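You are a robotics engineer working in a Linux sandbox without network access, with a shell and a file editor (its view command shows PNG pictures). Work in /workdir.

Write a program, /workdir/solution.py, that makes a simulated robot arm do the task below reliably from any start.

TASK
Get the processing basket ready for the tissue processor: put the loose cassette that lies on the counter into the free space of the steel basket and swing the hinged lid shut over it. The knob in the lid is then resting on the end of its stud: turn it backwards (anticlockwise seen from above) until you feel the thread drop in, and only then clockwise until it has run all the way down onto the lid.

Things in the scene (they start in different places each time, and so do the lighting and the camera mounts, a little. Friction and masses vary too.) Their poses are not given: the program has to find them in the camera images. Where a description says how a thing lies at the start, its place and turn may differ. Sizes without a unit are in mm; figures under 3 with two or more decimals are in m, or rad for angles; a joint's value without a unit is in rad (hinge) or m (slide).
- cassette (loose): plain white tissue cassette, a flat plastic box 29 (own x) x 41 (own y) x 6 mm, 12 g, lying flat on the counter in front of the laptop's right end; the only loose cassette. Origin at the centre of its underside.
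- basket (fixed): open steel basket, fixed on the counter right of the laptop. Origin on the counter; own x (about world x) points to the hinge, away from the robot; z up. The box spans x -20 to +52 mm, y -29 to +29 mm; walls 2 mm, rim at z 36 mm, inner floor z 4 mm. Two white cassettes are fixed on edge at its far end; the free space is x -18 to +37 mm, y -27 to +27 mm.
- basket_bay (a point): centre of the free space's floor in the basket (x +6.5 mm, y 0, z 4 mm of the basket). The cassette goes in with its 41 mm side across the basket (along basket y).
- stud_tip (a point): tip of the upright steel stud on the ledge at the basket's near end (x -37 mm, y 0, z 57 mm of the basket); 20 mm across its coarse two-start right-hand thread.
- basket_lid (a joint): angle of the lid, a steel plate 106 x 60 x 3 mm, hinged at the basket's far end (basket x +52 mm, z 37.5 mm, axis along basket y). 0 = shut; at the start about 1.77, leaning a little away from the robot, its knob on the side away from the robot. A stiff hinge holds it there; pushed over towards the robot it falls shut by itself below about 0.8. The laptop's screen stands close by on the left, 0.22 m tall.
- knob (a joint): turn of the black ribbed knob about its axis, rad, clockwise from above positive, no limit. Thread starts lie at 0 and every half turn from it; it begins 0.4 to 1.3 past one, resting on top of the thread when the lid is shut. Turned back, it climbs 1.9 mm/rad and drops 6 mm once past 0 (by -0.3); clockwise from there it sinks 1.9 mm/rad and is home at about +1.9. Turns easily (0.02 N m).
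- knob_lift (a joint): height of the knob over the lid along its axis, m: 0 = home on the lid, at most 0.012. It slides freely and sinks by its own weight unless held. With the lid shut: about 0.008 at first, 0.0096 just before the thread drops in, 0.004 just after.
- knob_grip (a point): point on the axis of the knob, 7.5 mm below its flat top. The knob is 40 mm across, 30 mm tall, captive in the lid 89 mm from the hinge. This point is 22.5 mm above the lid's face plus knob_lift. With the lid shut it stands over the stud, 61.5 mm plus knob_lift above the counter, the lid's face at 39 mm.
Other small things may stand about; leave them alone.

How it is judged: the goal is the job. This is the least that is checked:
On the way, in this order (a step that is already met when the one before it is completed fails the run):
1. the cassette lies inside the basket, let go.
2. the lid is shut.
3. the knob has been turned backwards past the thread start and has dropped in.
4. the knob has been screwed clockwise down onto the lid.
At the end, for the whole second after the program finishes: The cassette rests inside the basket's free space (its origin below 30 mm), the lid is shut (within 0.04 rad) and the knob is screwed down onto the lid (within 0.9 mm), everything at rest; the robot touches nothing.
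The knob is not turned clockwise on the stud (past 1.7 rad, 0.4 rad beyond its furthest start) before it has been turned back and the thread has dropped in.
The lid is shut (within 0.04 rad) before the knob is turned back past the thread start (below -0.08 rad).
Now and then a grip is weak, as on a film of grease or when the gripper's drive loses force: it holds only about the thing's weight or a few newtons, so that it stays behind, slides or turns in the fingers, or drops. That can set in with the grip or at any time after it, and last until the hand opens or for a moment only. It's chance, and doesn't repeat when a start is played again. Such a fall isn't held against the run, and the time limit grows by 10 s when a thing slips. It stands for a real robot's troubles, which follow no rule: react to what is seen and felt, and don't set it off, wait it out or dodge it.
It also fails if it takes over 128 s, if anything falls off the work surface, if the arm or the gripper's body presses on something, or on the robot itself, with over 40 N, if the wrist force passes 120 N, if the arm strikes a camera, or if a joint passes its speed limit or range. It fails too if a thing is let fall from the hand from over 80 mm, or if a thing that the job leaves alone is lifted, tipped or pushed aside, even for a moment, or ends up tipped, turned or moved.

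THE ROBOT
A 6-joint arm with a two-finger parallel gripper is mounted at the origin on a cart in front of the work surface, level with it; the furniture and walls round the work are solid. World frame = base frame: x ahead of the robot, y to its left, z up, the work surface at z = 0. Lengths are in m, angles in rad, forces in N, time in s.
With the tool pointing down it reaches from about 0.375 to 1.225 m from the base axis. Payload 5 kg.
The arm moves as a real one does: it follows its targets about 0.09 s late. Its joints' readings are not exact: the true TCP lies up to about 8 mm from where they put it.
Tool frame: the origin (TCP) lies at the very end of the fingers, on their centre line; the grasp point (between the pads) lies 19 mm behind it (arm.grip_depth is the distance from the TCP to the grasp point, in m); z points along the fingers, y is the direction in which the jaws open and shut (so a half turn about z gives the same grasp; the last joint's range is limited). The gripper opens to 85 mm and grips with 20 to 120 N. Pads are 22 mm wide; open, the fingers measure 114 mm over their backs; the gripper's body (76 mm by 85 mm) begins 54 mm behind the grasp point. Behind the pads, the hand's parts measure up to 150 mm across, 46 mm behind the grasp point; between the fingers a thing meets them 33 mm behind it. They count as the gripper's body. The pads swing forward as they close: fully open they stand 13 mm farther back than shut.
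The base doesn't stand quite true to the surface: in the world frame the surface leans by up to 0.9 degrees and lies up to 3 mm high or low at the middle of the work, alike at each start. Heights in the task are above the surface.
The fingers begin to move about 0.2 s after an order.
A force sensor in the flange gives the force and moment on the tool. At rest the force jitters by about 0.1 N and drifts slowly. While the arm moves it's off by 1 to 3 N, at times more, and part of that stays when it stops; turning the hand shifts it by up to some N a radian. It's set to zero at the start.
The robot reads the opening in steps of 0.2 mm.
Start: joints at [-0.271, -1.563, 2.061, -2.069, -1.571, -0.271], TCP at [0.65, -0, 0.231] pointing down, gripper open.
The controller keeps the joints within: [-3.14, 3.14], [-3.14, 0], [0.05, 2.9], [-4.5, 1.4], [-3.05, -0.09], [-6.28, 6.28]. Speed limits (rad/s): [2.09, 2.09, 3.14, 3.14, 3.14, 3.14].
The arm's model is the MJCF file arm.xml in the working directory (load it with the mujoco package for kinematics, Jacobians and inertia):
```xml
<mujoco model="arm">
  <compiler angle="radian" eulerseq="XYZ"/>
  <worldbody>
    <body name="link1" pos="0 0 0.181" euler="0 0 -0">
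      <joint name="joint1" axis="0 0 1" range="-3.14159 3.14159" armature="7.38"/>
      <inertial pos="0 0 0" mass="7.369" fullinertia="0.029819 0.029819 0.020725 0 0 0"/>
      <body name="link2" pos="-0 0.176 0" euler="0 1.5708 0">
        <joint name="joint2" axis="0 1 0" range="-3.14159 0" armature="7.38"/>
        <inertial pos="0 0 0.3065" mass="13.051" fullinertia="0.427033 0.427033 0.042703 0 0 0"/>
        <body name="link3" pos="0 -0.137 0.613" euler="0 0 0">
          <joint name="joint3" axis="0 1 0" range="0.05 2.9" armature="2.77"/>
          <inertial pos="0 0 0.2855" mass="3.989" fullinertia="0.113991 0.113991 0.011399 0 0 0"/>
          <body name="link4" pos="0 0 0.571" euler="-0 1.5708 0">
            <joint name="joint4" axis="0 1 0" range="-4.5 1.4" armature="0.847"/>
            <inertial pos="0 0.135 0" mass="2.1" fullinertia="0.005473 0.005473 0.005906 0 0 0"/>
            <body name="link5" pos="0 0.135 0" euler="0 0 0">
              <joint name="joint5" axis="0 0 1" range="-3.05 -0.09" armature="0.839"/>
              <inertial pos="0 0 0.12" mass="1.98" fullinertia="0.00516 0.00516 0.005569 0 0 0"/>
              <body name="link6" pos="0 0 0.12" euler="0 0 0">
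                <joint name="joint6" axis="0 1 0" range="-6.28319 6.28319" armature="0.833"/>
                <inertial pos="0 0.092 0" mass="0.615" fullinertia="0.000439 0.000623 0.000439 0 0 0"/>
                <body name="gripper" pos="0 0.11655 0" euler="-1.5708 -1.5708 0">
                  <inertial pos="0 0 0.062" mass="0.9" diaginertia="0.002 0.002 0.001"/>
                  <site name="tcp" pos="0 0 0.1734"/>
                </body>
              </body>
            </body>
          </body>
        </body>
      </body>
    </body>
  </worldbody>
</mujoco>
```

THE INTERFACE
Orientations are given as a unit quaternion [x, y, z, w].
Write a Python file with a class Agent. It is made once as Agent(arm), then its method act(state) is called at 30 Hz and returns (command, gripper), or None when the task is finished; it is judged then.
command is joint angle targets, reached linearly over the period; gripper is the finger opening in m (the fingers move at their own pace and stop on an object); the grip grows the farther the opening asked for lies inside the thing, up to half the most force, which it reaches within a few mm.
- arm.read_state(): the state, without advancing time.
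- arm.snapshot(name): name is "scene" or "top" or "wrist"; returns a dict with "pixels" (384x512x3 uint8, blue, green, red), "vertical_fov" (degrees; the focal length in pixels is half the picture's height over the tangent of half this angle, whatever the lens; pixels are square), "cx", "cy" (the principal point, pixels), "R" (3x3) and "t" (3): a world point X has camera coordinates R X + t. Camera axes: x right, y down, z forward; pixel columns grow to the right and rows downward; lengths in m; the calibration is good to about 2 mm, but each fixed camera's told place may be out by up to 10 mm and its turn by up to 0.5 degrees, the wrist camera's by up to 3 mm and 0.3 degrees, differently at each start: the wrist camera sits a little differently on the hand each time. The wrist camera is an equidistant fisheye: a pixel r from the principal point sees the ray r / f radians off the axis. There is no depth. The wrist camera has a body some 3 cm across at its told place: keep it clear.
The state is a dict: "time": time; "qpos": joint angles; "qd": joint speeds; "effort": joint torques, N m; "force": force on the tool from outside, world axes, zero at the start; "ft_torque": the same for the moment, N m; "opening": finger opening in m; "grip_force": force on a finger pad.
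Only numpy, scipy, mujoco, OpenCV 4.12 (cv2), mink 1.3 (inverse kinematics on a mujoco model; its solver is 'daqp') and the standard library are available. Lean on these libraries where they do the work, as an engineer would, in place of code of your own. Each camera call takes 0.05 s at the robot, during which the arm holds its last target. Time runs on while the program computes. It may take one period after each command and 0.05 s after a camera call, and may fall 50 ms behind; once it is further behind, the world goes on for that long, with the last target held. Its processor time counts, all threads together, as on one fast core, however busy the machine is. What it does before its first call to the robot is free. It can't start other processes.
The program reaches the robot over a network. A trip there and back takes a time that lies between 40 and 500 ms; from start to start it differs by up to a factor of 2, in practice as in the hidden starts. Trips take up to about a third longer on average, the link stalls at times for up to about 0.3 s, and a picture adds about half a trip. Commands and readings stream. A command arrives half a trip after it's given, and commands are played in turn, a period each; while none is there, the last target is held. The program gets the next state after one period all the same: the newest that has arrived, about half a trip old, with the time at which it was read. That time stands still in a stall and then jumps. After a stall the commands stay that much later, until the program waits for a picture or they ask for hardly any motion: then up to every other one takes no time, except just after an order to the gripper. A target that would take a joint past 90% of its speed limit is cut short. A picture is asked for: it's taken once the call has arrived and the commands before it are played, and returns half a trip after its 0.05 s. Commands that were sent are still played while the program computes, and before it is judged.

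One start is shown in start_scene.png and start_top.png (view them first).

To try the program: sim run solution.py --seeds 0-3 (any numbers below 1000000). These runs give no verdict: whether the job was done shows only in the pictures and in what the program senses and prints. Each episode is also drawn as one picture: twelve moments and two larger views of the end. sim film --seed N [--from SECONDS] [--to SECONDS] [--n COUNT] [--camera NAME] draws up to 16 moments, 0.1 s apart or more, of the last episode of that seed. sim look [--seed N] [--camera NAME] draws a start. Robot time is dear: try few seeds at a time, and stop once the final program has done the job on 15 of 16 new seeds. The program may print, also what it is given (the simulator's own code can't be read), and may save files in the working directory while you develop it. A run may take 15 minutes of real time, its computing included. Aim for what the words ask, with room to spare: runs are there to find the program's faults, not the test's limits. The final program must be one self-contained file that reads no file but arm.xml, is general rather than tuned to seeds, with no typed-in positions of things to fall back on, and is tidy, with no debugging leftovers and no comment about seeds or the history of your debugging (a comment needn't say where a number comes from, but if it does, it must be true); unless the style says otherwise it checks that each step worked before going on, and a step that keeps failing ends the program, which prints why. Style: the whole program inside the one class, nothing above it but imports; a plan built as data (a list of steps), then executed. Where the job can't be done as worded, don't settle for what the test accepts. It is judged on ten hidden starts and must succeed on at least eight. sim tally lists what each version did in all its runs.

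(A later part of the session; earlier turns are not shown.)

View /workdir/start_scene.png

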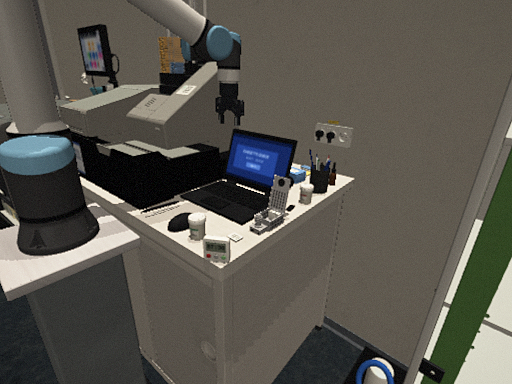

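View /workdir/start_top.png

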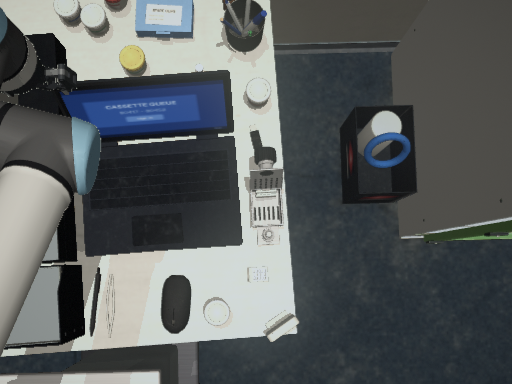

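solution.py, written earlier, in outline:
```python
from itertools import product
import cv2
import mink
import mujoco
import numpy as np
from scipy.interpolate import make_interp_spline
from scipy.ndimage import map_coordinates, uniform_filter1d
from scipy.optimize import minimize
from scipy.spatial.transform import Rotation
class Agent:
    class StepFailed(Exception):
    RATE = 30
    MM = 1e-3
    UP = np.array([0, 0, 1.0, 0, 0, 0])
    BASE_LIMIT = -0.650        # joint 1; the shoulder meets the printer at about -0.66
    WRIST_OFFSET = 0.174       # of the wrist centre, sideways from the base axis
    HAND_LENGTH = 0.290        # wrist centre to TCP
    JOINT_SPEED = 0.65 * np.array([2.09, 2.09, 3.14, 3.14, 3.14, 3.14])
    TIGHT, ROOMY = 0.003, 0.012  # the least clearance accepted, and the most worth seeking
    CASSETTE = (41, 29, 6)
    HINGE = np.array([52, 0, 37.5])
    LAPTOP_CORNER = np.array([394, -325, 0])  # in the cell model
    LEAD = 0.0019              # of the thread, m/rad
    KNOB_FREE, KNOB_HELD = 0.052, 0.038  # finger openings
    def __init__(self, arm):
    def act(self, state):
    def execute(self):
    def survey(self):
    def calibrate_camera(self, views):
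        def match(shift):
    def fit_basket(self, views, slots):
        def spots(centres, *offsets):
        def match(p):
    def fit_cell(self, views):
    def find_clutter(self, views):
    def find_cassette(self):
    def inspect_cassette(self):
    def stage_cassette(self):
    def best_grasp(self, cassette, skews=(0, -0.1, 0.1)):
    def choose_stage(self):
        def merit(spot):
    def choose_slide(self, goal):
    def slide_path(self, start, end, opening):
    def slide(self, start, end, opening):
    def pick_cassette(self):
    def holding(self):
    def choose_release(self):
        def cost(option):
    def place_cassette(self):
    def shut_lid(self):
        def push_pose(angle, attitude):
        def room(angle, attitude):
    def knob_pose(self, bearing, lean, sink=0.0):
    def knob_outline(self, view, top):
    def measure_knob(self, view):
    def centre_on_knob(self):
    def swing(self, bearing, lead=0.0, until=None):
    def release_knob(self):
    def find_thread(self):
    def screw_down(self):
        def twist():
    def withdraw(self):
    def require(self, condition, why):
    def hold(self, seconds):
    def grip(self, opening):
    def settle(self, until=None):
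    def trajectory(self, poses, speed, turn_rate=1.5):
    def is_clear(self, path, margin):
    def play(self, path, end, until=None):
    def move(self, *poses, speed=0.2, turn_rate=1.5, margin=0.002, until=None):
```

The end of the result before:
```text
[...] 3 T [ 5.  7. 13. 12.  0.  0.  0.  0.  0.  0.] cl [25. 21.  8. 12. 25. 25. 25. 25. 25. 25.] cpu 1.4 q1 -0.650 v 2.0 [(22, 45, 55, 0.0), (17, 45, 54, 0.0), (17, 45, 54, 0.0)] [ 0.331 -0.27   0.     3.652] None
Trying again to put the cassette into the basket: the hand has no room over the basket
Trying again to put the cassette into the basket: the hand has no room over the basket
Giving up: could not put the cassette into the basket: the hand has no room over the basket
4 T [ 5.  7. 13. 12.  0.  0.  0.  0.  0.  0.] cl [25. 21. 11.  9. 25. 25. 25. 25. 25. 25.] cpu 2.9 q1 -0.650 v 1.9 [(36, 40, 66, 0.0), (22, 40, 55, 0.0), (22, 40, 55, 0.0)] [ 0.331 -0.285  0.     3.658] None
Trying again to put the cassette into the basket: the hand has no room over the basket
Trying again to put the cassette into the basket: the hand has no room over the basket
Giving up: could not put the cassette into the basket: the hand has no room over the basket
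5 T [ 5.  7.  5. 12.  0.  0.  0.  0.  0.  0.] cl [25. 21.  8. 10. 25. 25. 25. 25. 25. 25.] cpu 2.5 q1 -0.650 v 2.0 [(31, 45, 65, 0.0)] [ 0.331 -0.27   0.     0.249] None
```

```bash
cd /workdir; cat > q1.py <<'E'
import numpy as np,time
from solution import *
np.set_printoptions(precision=3,suppress=True,linewidth=200)
a=Agent(None); a.basket=np.array([.47,-.378,0,0]); a.lid_angle=1.77; a.place_basket(); a.put('mouse',[.27,-.17,0]); a.put('jar',[.24,-.25,0])
def who():
    if not a.data.ncon: return ''
    c=a.data.contact[int(np.argmin(a.data.contact.dist))]; return int(c.geom1),int(c.geom2)
if __name__=='__main__':
  for x in (.31,.325,.34,.355):
    for y in (-.33,-.31,-.29,-.27,-.25,-.23):
        r=[b for b in range(-10,80,2) if a.room(a.pose_on(np.array([x,y,.006]),np.radians(b),0,.008),.008)>.005]
        g=[b for b in range(-10,80,2) if a.best_grasp(np.array([x,y,0,np.radians(b)]),[0])[0]>.005]
        print(x,y,r[:1],r[-1:],g[:1],g[-1:])
  t=time.time(); [a.room(a.pose_on(np.array([.33,-.29,.006]),.6,0,.008),.008) for i in range(200)]; print((time.time()-t)/200)
  for bx in (.41,.44,.47,.5):
    a.basket[0]=bx; a.place_basket()
    for b in range(55,95,5):
        o=[]
        for z in (.04,.05):
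            p=np.array([bx+.009,-.385,z]); l=a.least_lean(p,np.radians(b)); o+=[(int(np.degrees(l+d)),round(1e3*float(a.room(np.r_[p,np.radians(b),l+d,0],.036))),who()) for d in (0,.1,.2)]
        print(bx,b,o)
E
python q1.py
```

```text
0.31 -0.33 [32] [44] [38] [44]
0.31 -0.31 [26] [40] [28] [40]
0.31 -0.29 [22] [40] [22] [38]
0.31 -0.27 [16] [42] [18] [40]
0.31 -0.25 [12] [46] [12] [22]
0.31 -0.23 [6] [50] [] []
0.325 -0.33 [30] [46] [36] [46]
0.325 -0.31 [26] [42] [26] [42]
0.325 -0.29 [20] [42] [22] [40]
0.325 -0.27 [16] [44] [16] [42]
0.325 -0.25 [10] [48] [12] [44]
0.325 -0.23 [6] [54] [] []
0.34 -0.33 [30] [48] [] []
0.34 -0.31 [26] [44] [] []
0.34 -0.29 [20] [46] [26] [44]
0.34 -0.27 [16] [48] [16] [44]
0.34 -0.25 [10] [52] [10] [46]
0.34 -0.23 [6] [56] [6] [32]
0.355 -0.33 [30] [52] [] []
0.355 -0.31 [26] [48] [] []
0.355 -0.29 [20] [48] [] []
0.355 -0.27 [14] [50] [] []
0.355 -0.25 [10] [54] [14] [22]
0.355 -0.23 [4] [58] [6] [28]
0.0005873405933380127
0.41 55 [(51, -21, (13, 26)), (57, -24, (13, 26)), (63, -24, (13, 26)), (51, -20, (13, 26)), (57, -22, (13, 26)), (63, -24, (13, 26))]
0.41 60 [(52, -20, (13, 26)), (57, -22, (13, 26)), (63, -23, (13, 26)), (52, -18, (13, 26)), (57, -20, (13, 26)), (63, -22, (13, 26))]
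0.41 65 [(53, -18, (13, 26)), (58, -20, (13, 26)), (64, -22, (13, 26)), (53, -16, (13, 26)), (58, -18, (13, 26)), (64, -20, (13, 26))]
0.41 70 [(55, -16, (13, 26)), (60, -18, (13, 26)), (66, -19, (13, 26)), (55, -14, (13, 26)), (60, -16, (13, 26)), (66, -17, (13, 26))]
0.41 75 [(57, -14, (13, 26)), (63, -14, (13, 26)), (69, -31, (2, 15)), (57, -12, (13, 26)), (63, -12, (13, 26)), (69, -21, (2, 15))]
0.41 80 [(61, -9, (13, 26)), (67, -31, (2, 15)), (73, -69, (2, 15)), (61, -8, (10, 26)), (67, -21, (2, 15)), (73, -59, (2, 15))]
0.41 85 [(67, -33, (2, 15)), (73, -62, (2, 15)), (79, -1000, (2, 15)), (67, -28, (2, 15)), (73, -58, (2, 15)), (79, -1000, (2, 15))]
0.41 90 [(79, -1000, (2, 15)), (85, -1000, (2, 15)), (90, -1000, (2, 15)), (79, -1000, (2, 15)), (85, -1000, (2, 15)), (90, -1000, (2, 15))]
0.44 55 [(46, -19, (13, 26)), (51, -22, (13, 26)), (57, -24, (13, 26)), (46, -20, (27, 10)), (51, -20, (13, 26)), (57, -22, (13, 26))]
0.44 60 [(46, -18, (13, 26)), (52, -20, (13, 26)), (57, -22, (13, 26)), (46, -16, (13, 26)), (52, -18, (13, 26)), (57, -20, (13, 26))]
0.44 65 [(47, -16, (13, 26)), (53, -18, (13, 26)), (58, -20, (13, 26)), (47, -14, (13, 26)), (53, -16, (13, 26)), (58, -18, (13, 26))]
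0.44 70 [(48, -14, (13, 26)), (54, -16, (13, 26)), (60, -18, (13, 26)), (48, -12, (13, 26)), (54, -14, (13, 26)), (60, -16, (13, 26))]
0.44 75 [(51, -12, (13, 26)), (56, -14, (13, 26)), (62, -14, (13, 26)), (51, -11, (10, 26)), (56, -12, (13, 26)), (62, -12, (13, 26))]
0.44 80 [(54, -10, (10, 26)), (59, -9, (10, 26)), (65, -16, (2, 15)), (54, -9, (10, 26)), (59, -8, (10, 26)), (65, -8, (10, 26))]
0.44 85 [(58, -5, (10, 26)), (64, -16, (2, 15)), (69, -52, (2, 15)), (58, -3, (10, 26)), (64, -6, (2, 15)), (69, -42, (2, 15))]
0.44 90 [(64, -27, (2, 15)), (70, -59, (2, 15)), (76, -83, (2, 15)), (64, -17, (2, 15)), (70, -51, (2, 15)), (76, -80, (2, 15))]
0.47 55 [(41, -23, (27, 10)), (46, -19, (13, 26)), (52, -22, (13, 26)), (41, -26, (27, 10)), (46, -19, (27, 10)), (52, -20, (13, 26))]
0.47 60 [(41, -16, (13, 26)), (47, -18, (13, 26)), (52, -20, (13, 26)), (41, -20, (27, 10)), (47, -16, (13, 26)), (52, -18, (13, 26))]
0.47 65 [(42, -14, (13, 26)), (47, -16, (13, 26)), (53, -19, (13, 26)), (42, -13, (27, 10)), (47, -15, (13, 26)), (53, -17, (13, 26))]
0.47 70 [(43, -13, (13, 26)), (49, -14, (13, 26)), (54, -16, (13, 26)), (43, -13, (10, 26)), (49, -12, (13, 26)), (54, -14, (13, 26))]
0.47 75 [(45, -12, (10, 26)), (50, -12, (13, 26)), (56, -14, (13, 26)), (45, -14, (10, 26)), (50, -11, (10, 26)), (56, -12, (13, 26))]
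0.47 80 [(47, -11, (10, 26)), (53, -10, (10, 26)), (59, -10, (10, 26)), (47, -10, (10, 26)), (53, -9, (10, 26)), (59, -8, (10, 26))]
0.47 85 [(50, -6, (10, 26)), (56, -5, (10, 26)), (62, -5, (10, 26)), (50, -4, (10, 26)), (56, -3, (10, 26)), (62, -3, (10, 26))]
0.47 90 [(55, -1, (10, 26)), (61, -5, (2, 15)), (67, -40, (2, 15)), (55, 1, (10, 26)), (61, 2, (10, 26)), (67, -30, (2, 15))]
0.5 55 [(36, -29, (27, 10)), (42, -21, (27, 10)), (47, -20, (13, 26)), (36, -31, (27, 10)), (42, -25, (27, 10)), (47, -18, (13, 26))]
0.5 60 [(36, -22, (27, 10)), (42, -16, (13, 26)), (48, -19, (13, 26)), (36, -25, (27, 10)), (42, -18, (27, 10)), (48, -17, (13, 26))]
0.5 65 [(37, -15, (27, 10)), (43, -15, (13, 26)), (48, -17, (13, 26)), (37, -19, (27, 10)), (43, -13, (13, 26)), (48, -15, (13, 26))]
0.5 70 [(38, -13, (10, 26)), (44, -13, (13, 26)), (49, -15, (13, 26)), (38, -15, (10, 26)), (44, -12, (10, 26)), (49, -13, (13, 26))]
0.5 75 [(39, -15, (10, 26)), (45, -12, (10, 26)), (51, -12, (13, 26)), (39, -17, (10, 26)), (45, -14, (10, 26)), (51, -11, (10, 26))]
0.5 80 [(41, -13, (10, 26)), (47, -11, (10, 26)), (53, -10, (10, 26)), (41, -11, (10, 26)), (47, -10, (10, 26)), (53, -9, (10, 26))]
0.5 85 [(44, -7, (10, 26)), (50, -6, (10, 26)), (56, -5, (10, 26)), (44, -5, (10, 26)), (50, -4, (10, 26)), (56, -3, (10, 26))]
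0.5 90 [(48, -2, (10, 26)), (54, -1, (10, 26)), (59, 0, (10, 26)), (48, 0, (10, 26)), (54, 1, (10, 26)), (59, 1, (10, 26))]
```

```bash
cd /workdir; cat > q2.py <<'E'
from q1 import *
corners=np.array([(*p,z) for p in a.rectangle(41,29) for z in (0,6)])
for off in (.006,.011):
 for gl in (.85,1.0):
  for bx,yaw in ((.41,.1),(.41,-.1),(.44,.1),(.47,0),(.5,.1),(.5,-.1)):
    a.basket[:]=bx,-.38,0,yaw; a.place_basket()
    g=np.array([0,0,0,0,gl,0]); g[:3]=np.array([off-.002,0,.0006])-a.lowest_point(g,.029); T=a.attitude(g).inv(); a.load=(T.apply(-g[:3]),T)
    O=[]
    for skew,bank,tip in product(np.arange(-.1,.45,.1),np.arange(0,.8,.12),np.arange(-.2,.35,.1)):
        R=Rotation.from_euler('ZXY',[np.pi/2-skew,bank,tip]); c=R.apply(corners); lo,hi=c.min(0),c.max(0)
        H=Rotation.from_euler('z',yaw)*R*T.inv(); e=Rotation.from_matrix(H.as_matrix()*(-1,1,-1)).as_euler('ZYZ')
        for x in (-15-lo[0],6.5):
          for z in range(24,46,4): O.append((z+30*abs(skew)+25*bank+20*abs(tip),np.r_[a.from_basket((x,23.5-hi[1],z-lo[2])),e],np.array([x,z,skew,bank,tip])))
    O.sort(key=lambda o:o[0]); t=time.time()
    for n,(c,p,d) in enumerate(O):
        if a.room(p,.035)>.0035: print(off,gl,bx,yaw,n,round(c),d,np.degrees(p[3:]).round(),round(time.time()-t,1)); break
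    else: print(off,gl,bx,yaw,'none')
E
python q2.py
```

```text
0.006 0.85 0.41 0.1 none
0.006 0.85 0.41 -0.1 none
0.006 0.85 0.44 0.1 none
0.006 0.85 0.47 0 none
0.006 0.85 0.5 0.1 none
0.006 0.85 0.5 -0.1 none
0.006 1.0 0.41 0.1 none
0.006 1.0 0.41 -0.1 none
0.006 1.0 0.44 0.1 none
0.006 1.0 0.47 0 none
0.006 1.0 0.5 0.1 none
0.006 1.0 0.5 -0.1 none
0.011 0.85 0.41 0.1 none
0.011 0.85 0.41 -0.1 none
0.011 0.85 0.44 0.1 none
0.011 0.85 0.47 0 none
0.011 0.85 0.5 0.1 2061 57 [ 6.5  44.   -0.1   0.24  0.2 ] [94. 61. 16.] 2.5
0.011 0.85 0.5 -0.1 none
0.011 1.0 0.41 0.1 none
0.011 1.0 0.41 -0.1 none
0.011 1.0 0.44 0.1 none
0.011 1.0 0.47 0 none
0.011 1.0 0.5 0.1 none
0.011 1.0 0.5 -0.1 none
```

```bash
cd /workdir; cat > q2.py <<'E'
from q1 import *
from scipy.optimize import differential_evolution as de
corners=np.array([(*p,z) for p in a.rectangle(41,29) for z in (0,6)])
for off,gl,dl in ((.008,.9,0),(.008,.9,.5),(.002,.9,1.57)):
  for bx,yaw in ((.41,.1),(.44,.1),(.47,0),(.5,-.1)):
    a.basket[:]=bx,-.38,0,yaw; a.place_basket()
    g=np.array([0,0,0,0,gl,0]); g[:3]=np.array([off-.002,0,.0006])-a.lowest_point(g,.029); T=a.attitude(g).inv(); a.load=(T.apply(-g[:3]),T*Rotation.from_euler('z',dl))
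    def f(v,show=0):
        skew,bank,tip,u,z=v
        R=Rotation.from_euler('ZYX',[np.pi/2-skew,tip,bank]); c=R.apply(corners); lo,hi=c.min(0),c.max(0)
        H=Rotation.from_euler('z',yaw)*R*a.load[1].inv(); e=Rotation.from_matrix(H.as_matrix()*(-1,1,-1)).as_euler('ZYZ')
        p=np.r_[a.from_basket(((-15-lo[0])*(1-u)+u*(34-hi[0]),23.5-hi[1],z-lo[2]))-H.apply(a.load[0]),e]
        r=a.room(p,.035 if dl<1 else .047)
        if r<-.5: r=-.03-.1*max(0,a.least_lean(p[:3],p[3])-p[4])
        if show: print(off,gl,dl,bx,yaw,v,np.degrees(e).round(),round(r*1e3,1),who())
        return z+40*abs(skew)+20*abs(bank)+20*abs(tip)+2e4*max(0,.0035-r)
    r=de(f,[(-.4,.6),(-1,1),(-.8,.8),(0,1),(20,70)],maxiter=40,popsize=10,polish=False,seed=0); f(r.x,1)
E
python q2.py
```

```text
0.008 0.9 0 0.41 0.1 [-0.173  0.959 -0.332  0.029 36.287] [66. 54. 74.] 3.7 (13, 26)
0.008 0.9 0 0.44 0.1 [-0.227  0.845 -0.346  0.028 33.483] [71. 49. 68.] 3.5 (13, 26)
0.008 0.9 0 0.47 0 [-0.007  0.08   0.084  0.332 34.311] [87. 56.  5.] 3.5 (8, 22)
0.008 0.9 0 0.5 -0.1 [ 0.    -0.084 -0.046  0.577 34.1  ] [88. 49. -6.] 3.5 (20, 30)
0.008 0.9 0.5 0.41 0.1 [ 0.576 -0.721  0.182  0.176 40.513] [ 72.  55. -54.] 4.5 (9, 20)
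0.008 0.9 0.5 0.44 0.1 [ 0.306 -0.583  0.199  0.054 38.747] [ 80.  55. -44.] 3.5 (2, 18)
0.008 0.9 0.5 0.47 0 [-0.002 -0.43   0.143  0.369 35.974] [ 84.  52. -33.] 4.2 (9, 22)
0.008 0.9 0.5 0.5 -0.1 [-0.002 -0.437  0.029  0.36  35.82 ] [ 78.  45. -33.] 3.5 (10, 26)
0.002 0.9 1.57 0.41 0.1 [-0.004 -0.359  0.759  0.3   41.678] [ 55.  52. -61.] 3.8 (8, 20)
0.002 0.9 1.57 0.44 0.1 [-0.002 -0.412  0.684  0.378 40.047] [ 56.  47. -60.] 3.5 (8, 20)
0.002 0.9 1.57 0.47 0 [ 0.003 -0.439  0.59   0.215 38.501] [ 48.  42. -56.] 3.5 (8, 20)
0.002 0.9 1.57 0.5 -0.1 [-0.    -0.45   0.522  0.09  37.715] [ 40.  39. -53.] 3.8 (8, 20)
```

```bash
cd /workdir; sed -i 's/for off,gl,dl in .*/for off,gl,dl in eval(sys.argv[1]):/; s/^from q1 import \*/from q1 import *; import sys/; s/for bx,yaw in .*/for bx,yaw in ((.41,.1),(.41,0),(.425,.05),(.44,.1),(.44,0),(.47,.1),(.5,.1)):/; s/(-1,1),(-.8,.8),(0,1),(20,70)/(-.4,.4),(-.35,.35),(0,1),(20,56)/' q2.py; python q2.py "[(.012,.95,0)]" > a1 & python q2.py "[(.016,.95,0)]" >a2 & python q2.py "[(.019,.95,0)]" >a3 & python q2.py "[(.016,.95,.25)]" > a4; wait; cat a1 a2 a3 a4
```

```text
0.012 0.95 0 0.41 0.1 [ 0.082  0.399 -0.033  0.072 50.052] [75. 56. 28.] -4.3 (13, 26)
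0.012 0.95 0 0.41 0 [ 0.292 -0.047  0.028  0.006 55.976] [75. 56. -3.] -1.3 (10, 26)
0.012 0.95 0 0.425 0.05 [ 0.011  0.389 -0.063  0.052 55.389] [76. 54. 28.] 2.3 (2, 17)
0.012 0.95 0 0.44 0.1 [-0.011  0.395 -0.077  0.012 53.525] [80. 53. 29.] 3.5 (13, 26)
0.012 0.95 0 0.44 0 [ 0.011  0.228 -0.048  0.001 32.485] [80. 53. 16.] 3.5 (25, 9)
0.012 0.95 0 0.47 0.1 [ 0.017  0.153 -0.025  0.119 32.907] [88. 53. 11.] 3.5 (25, 9)
0.012 0.95 0 0.5 0.1 [-0.001  0.17  -0.041  0.147 31.692] [89. 53. 12.] 3.5 (20, 30)
0.016 0.95 0 0.41 0.1 [ 0.098  0.396 -0.063  0.011 52.833] [74. 54. 28.] -2.4 (2, 17)
0.016 0.95 0 0.41 0 [ 0.02   0.399 -0.074  0.037 52.772] [73. 53. 29.] 3.6 (2, 17)
0.016 0.95 0 0.425 0.05 [ 0.022  0.38  -0.095  0.011 49.161] [76. 52. 28.] 3.6 (13, 26)
0.016 0.95 0 0.44 0.1 [ 0.02   0.368 -0.094  0.01  46.531] [79. 52. 27.] 3.5 (13, 26)
0.016 0.95 0 0.44 0 [ 0.003  0.226 -0.072  0.121 31.926] [80. 51. 17.] 3.5 (20, 30)
0.016 0.95 0 0.47 0.1 [ 0.016  0.169 -0.086  0.081 30.482] [87. 50. 13.] 3.5 (20, 30)
0.016 0.95 0 0.5 0.1 [-0.003  0.163 -0.143  0.172 28.004] [88. 47. 13.] 3.5 (20, 30)
0.019 0.95 0 0.41 0.1 [ 0.105  0.393 -0.077  0.002 54.669] [74. 53. 28.] -0.4 (13, 26)
0.019 0.95 0 0.41 0 [ 0.032  0.396 -0.09   0.004 43.235] [72. 53. 29.] 3.7 (13, 26)
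0.019 0.95 0 0.425 0.05 [ 0.022  0.39  -0.113  0.003 38.133] [75. 51. 29.] 3.4 (2, 17)
0.019 0.95 0 0.44 0.1 [-0.     0.395 -0.122  0.004 34.353] [79. 51. 30.] 3.5 (2, 17)
0.019 0.95 0 0.44 0 [ 0.051  0.183 -0.086  0.109 31.762] [79. 50. 14.] 3.6 (12, 20)
0.019 0.95 0 0.47 0.1 [ 0.035  0.106 -0.085  0.29  31.406] [89. 50.  8.] 3.6 (8, 22)
0.019 0.95 0 0.5 0.1 [ 0.003  0.101 -0.166  0.376 28.44 ] [91. 45.  8.] 3.5 (20, 30)
0.016 0.95 0.25 0.41 0.1 [ 0.     0.333 -0.279  0.998 26.033] [64. 47. 31.] -5.8 (13, 26)
0.016 0.95 0.25 0.41 0 [ 0.103 -0.074  0.006  0.018 54.848] [73. 54. -5.] 0.7 (10, 26)
0.016 0.95 0.25 0.425 0.05 [-0.004  0.052 -0.053  0.004 53.844] [76. 52.  5.] 1.4 (2, 17)
0.016 0.95 0.25 0.44 0.1 [ 0.032 -0.018 -0.048  0.    55.776] [80. 52. -0.] 2.8 (10, 26)
0.016 0.95 0.25 0.44 0 [-0.005 -0.046 -0.06   0.003 36.423] [77. 50. -2.] 3.5 (8, 22)
0.016 0.95 0.25 0.47 0.1 [ 0.001 -0.074 -0.048  0.001 37.396] [84. 51. -4.] 3.7 (22, 30)
0.016 0.95 0.25 0.5 0.1 [-0.018 -0.179 -0.122  0.322 32.741] [ 89.  46. -11.] 3.6 (10, 26)
```

```bash
cd /workdir; cat > drop.py <<'E'
import mujoco,numpy as np
from solution import Rotation
def drop(a,p,op,n=30,seed=0):
    """own small physics model of the release; p: hand pose; returns end states"""
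    rng=np.random.default_rng(seed); B=Rotation.from_euler('z',a.basket[3]).inv(); H=B*a.attitude(p); out=[]
    w=.0145 if op<.045 else .0205
    for i in range(n):
        t=B.apply(p[:3]-a.basket[:3])+rng.normal(0,.0008,3); C=H*a.load[1]; along=np.cross(C.apply([0,0,1]),H.apply([0,1,0])); c=t+H.apply(a.load[0])+C.apply([0,0,.003])+along*rng.normal(0,.0012); mu=rng.uniform(.2,.6); f=lambda v:' '.join(map(str,v))
        bx=lambda x,y,z:f'<geom type="box" pos="{f([np.mean(k)/1e3 for k in(x,y,z)])}" size="{f([np.ptp(k)/2e3 for k in(x,y,z)])}"/>'
        xml=f'''<mujoco><option timestep=".001" cone="elliptic" impratio="10" integrator="implicitfast"/><default><geom friction="{mu}" solref="{rng.uniform(.004,.01)} 1"/></default><worldbody>
        {bx((-20,52),(-29,29),(-10,4))}{bx((-20,52),(27,29),(0,36))}{bx((-20,52),(-29,-27),(0,36))}{bx((-20,-18),(-29,29),(0,36))}{bx((37,52),(-21,21),(0,33))}
        <body pos="{f(c)}" quat="{f(C.as_quat(scalar_first=True))}"><freejoint/><geom type="box" size=".0205 .0145 .003" mass=".012"/></body>
        <body pos="{f(t)}" quat="{f(H.as_quat(scalar_first=True))}">'''+''.join(f'<body gravcomp="1"><joint name="j{k}" type="slide" axis="0 {k} 0" damping="100"/><geom type="box" pos="0 {k*(w+.004)} -.019" size=".011 .004 .01875" mass=".2" priority="1" friction="{rng.uniform(.7,1.2)}" solref=".004 1"/></body>' for k in(1,-1))+'</body></worldbody><actuator><position joint="j1" kp="20000"/><position joint="j-1" kp="20000"/></actuator></mujoco>'
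        m=mujoco.MjModel.from_xml_string(xml); d=mujoco.MjData(m)
        for s in range(900): d.ctrl[:]=np.clip(-.0006+(s-80)*.000075,-.0006,op/2-w); mujoco.mj_step(m,d)
        R=d.xmat[1].reshape(3,3); top=d.qpos[2]+np.abs(R[2])@[.0205,.0145,.003]
        out.append((top*1e3,np.degrees(np.arccos(min(1,abs(R[1,0]))))))
    o=np.array(out); return 'flat %d lean %d bad %d skew med %.0f max %.0f'%((o[:,0]<11).sum(),((o[:,0]>=11)&(o[:,0]<35)).sum(),(o[:,0]>=35).sum(),np.median(o[:,1]),o[:,1].max())
E
cat > q2.py <<'E'
from q1 import *; import sys; from drop import drop
from scipy.optimize import differential_evolution as de
corners=np.array([(*p,z) for p in a.rectangle(41,29) for z in (0,6)])
for off,gl,dl,bl in eval(sys.argv[1]):
  for bx,yaw in ((.41,.1),(.41,0),(.425,.05),(.44,.1),(.44,0),(.47,.1),(.5,0)):
    a.basket[:]=bx,-.38,0,yaw; a.place_basket(); op=.037 if dl<1 else .052
    g=np.array([0,0,0,0,gl,0]); g[:3]=np.array([off-.002,0,.0006])-a.lowest_point(g,.029); T=a.attitude(g).inv(); a.load=(T.apply(-g[:3]),T*Rotation.from_euler('z',dl))
    def f(v,show=0):
        skew,bank,tip,u,z=v
        R=Rotation.from_euler('ZYX',[np.pi/2-skew,tip,bank]); c=R.apply(corners); lo,hi=c.min(0),c.max(0)
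        H=Rotation.from_euler('z',yaw)*R*a.load[1].inv(); e=Rotation.from_matrix(H.as_matrix()*(-1,1,-1)).as_euler('ZYZ')
        p=np.r_[a.from_basket(((-14-lo[0])*(1-u)+u*(34-hi[0]),23.5-hi[1],z-lo[2]))-H.apply(a.load[0]),e]
        r=a.room(p,op)
        if r<-.5: r=-.03-.1*max(0,a.least_lean(p[:3],p[3])-p[4])
        if show: print(off,gl,dl,bx,yaw,v,np.degrees(e).round(),round(r*1e3,1),who(),drop(a,p,op))
        return z+40*abs(skew)+20*abs(bank)+20*abs(tip)+2e4*max(0,.0035-r)+6*abs(u-.5)
    r=de(f,[(-.4,.6),bl,(-.8,.8),(0,1),(10,70)],maxiter=40,popsize=10,polish=False,seed=0); f(r.x,1)
E
python q2.py "[(.014,.95,0,(-.2,1.6))]" > a1 & python q2.py "[(.014,.95,0,(1.2,1.9))]" >a2 & python q2.py "[(.003,.95,0,(1.2,1.9))]" >a3 & python q2.py "[(.002,.9,1.57,(-1,1))]" > a4; wait; cat a1 a2 a3 a4
```

```text
0.014 0.95 0 0.41 0.1 [ 0.006  1.047 -0.468  0.009 32.165] [55. 51. 83.] 3.6 (13, 20) flat 8 lean 2 bad 20 skew med 67 max 90
0.014 0.95 0 0.41 0 [-0.138  0.71  -0.174  0.002 38.439] [70. 55. 52.] 3.7 (13, 26) flat 30 lean 0 bad 0 skew med 2 max 9
0.014 0.95 0 0.425 0.05 [-0.158  0.712 -0.246  0.007 35.636] [73. 51. 54.] 4.1 (13, 26) flat 30 lean 0 bad 0 skew med 2 max 9
0.014 0.95 0 0.44 0.1 [-0.028  1.    -0.516  0.02  29.87 ] [56. 48. 83.] 3.5 (13, 20) flat 10 lean 0 bad 20 skew med 52 max 90
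0.014 0.95 0 0.44 0 [-0.114  0.386 -0.084  0.012 38.423] [81. 53. 28.] 4.3 (2, 18) flat 30 lean 0 bad 0 skew med 7 max 9
0.014 0.95 0 0.47 0.1 [-0.078  0.252 -0.05   0.134 35.003] [90. 53. 18.] 3.7 (20, 30) flat 30 lean 0 bad 0 skew med 5 max 5
0.014 0.95 0 0.5 0 [-0.001  0.095 -0.06   0.286 32.916] [86. 51.  7.] 3.5 (20, 30) flat 30 lean 0 bad 0 skew med 0 max 0
0.014 0.95 0 0.41 0.1 [-0.006  1.202 -0.532  0.207 32.231] [54. 54. 93.] 3.5 (13, 20) flat 7 lean 0 bad 23 skew med 74 max 89
0.014 0.95 0 0.41 0 [ 0.004  1.201 -0.533  0.156 32.246] [47. 54. 93.] 3.6 (13, 20) flat 7 lean 0 bad 23 skew med 77 max 90
0.014 0.95 0 0.425 0.05 [-0.004  1.214 -0.574  0.061 31.167] [50. 52. 96.] 3.5 (4, 26) flat 6 lean 1 bad 23 skew med 88 max 90
0.014 0.95 0 0.44 0.1 [-0.005  1.212 -0.497  0.164 33.757] [55. 55. 92.] 3.7 (13, 20) flat 6 lean 0 bad 24 skew med 77 max 89
0.014 0.95 0 0.44 0 [-0.01   1.204 -0.557  0.157 31.434] [47. 53. 94.] 3.5 (13, 20) flat 7 lean 0 bad 23 skew med 76 max 88
0.014 0.95 0 0.47 0.1 [-0.041  1.22  -0.605  0.073 30.193] [54. 51. 97.] 3.6 (13, 20) flat 6 lean 2 bad 22 skew med 81 max 90
0.014 0.95 0 0.5 0 [-0.399  1.201 -0.426  0.009 43.815] [73. 58. 88.] 3.5 (5, 16) flat 2 lean 0 bad 28 skew med 90 max 90
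0.003 0.95 0 0.41 0.1 [-0.021  1.24  -0.483  0.004 37.61 ] [56. 57. 92.] 3.5 (4, 26) flat 6 lean 2 bad 22 skew med 88 max 90
0.003 0.95 0 0.41 0 [-0.056  1.201 -0.506  0.018 36.374] [52. 55. 92.] 3.7 (13, 20) flat 3 lean 2 bad 25 skew med 89 max 90
0.003 0.95 0 0.425 0.05 [-0.034  1.204 -0.483  0.003 37.473] [54. 56. 91.] 3.6 (10, 26) flat 6 lean 3 bad 21 skew med 88 max 90
0.003 0.95 0 0.44 0.1 [-0.038  1.214 -0.477  0.026 37.314] [57. 56. 91.] 3.5 (13, 20) flat 3 lean 2 bad 25 skew med 89 max 90
0.003 0.95 0 0.44 0 [-0.047  1.205 -0.494  0.018 36.751] [51. 55. 91.] 3.6 (13, 20) flat 3 lean 2 bad 25 skew med 89 max 90
0.003 0.95 0 0.47 0.1 [-0.093  1.213 -0.527  0.134 35.894] [59. 54. 93.] 3.5 (13, 20) flat 4 lean 0 bad 26 skew med 87 max 90
0.003 0.95 0 0.5 0 [-0.078  1.2   -0.71   0.005 65.426] [ 46.  46. 102.] 4.1 (4, 26) flat 22 lean 0 bad 8 skew med 71 max 90
0.002 0.9 1.57 0.41 0.1 [ 0.021 -0.407  0.784  0.509 42.968] [ 57.  51. -65.] 3.8 (8, 20) flat 30 lean 0 bad 0 skew med 3 max 9
0.002 0.9 1.57 0.41 0 [-0.015 -0.395  0.788  0.597 43.377] [ 53.  52. -64.] 4.0 (8, 20) flat 30 lean 0 bad 0 skew med 4 max 11
0.002 0.9 1.57 0.425 0.05 [ 0.002 -0.417  0.731  0.463 41.739] [ 55.  49. -63.] 3.5 (8, 20) flat 30 lean 0 bad 0 skew med 3 max 5
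0.002 0.9 1.57 0.44 0.1 [-0.002 -0.424  0.689  0.518 41.212] [ 57.  47. -61.] 3.5 (4, 26) flat 30 lean 0 bad 0 skew med 3 max 5
0.002 0.9 1.57 0.44 0 [-0.013 -0.417  0.677  0.299 40.885] [ 51.  46. -60.] 3.5 (8, 20) flat 30 lean 0 bad 0 skew med 4 max 6
0.002 0.9 1.57 0.47 0.1 [-0.006 -0.464  0.584  0.488 40.43 ] [ 56.  41. -57.] 3.6 (4, 26) flat 30 lean 0 bad 0 skew med 3 max 5
0.002 0.9 1.57 0.5 0 [-0.001 -0.515  0.518  0.498 36.851] [ 51.  36. -57.] 3.7 (8, 20) flat 30 lean 0 bad 0 skew med 2 max 4
```

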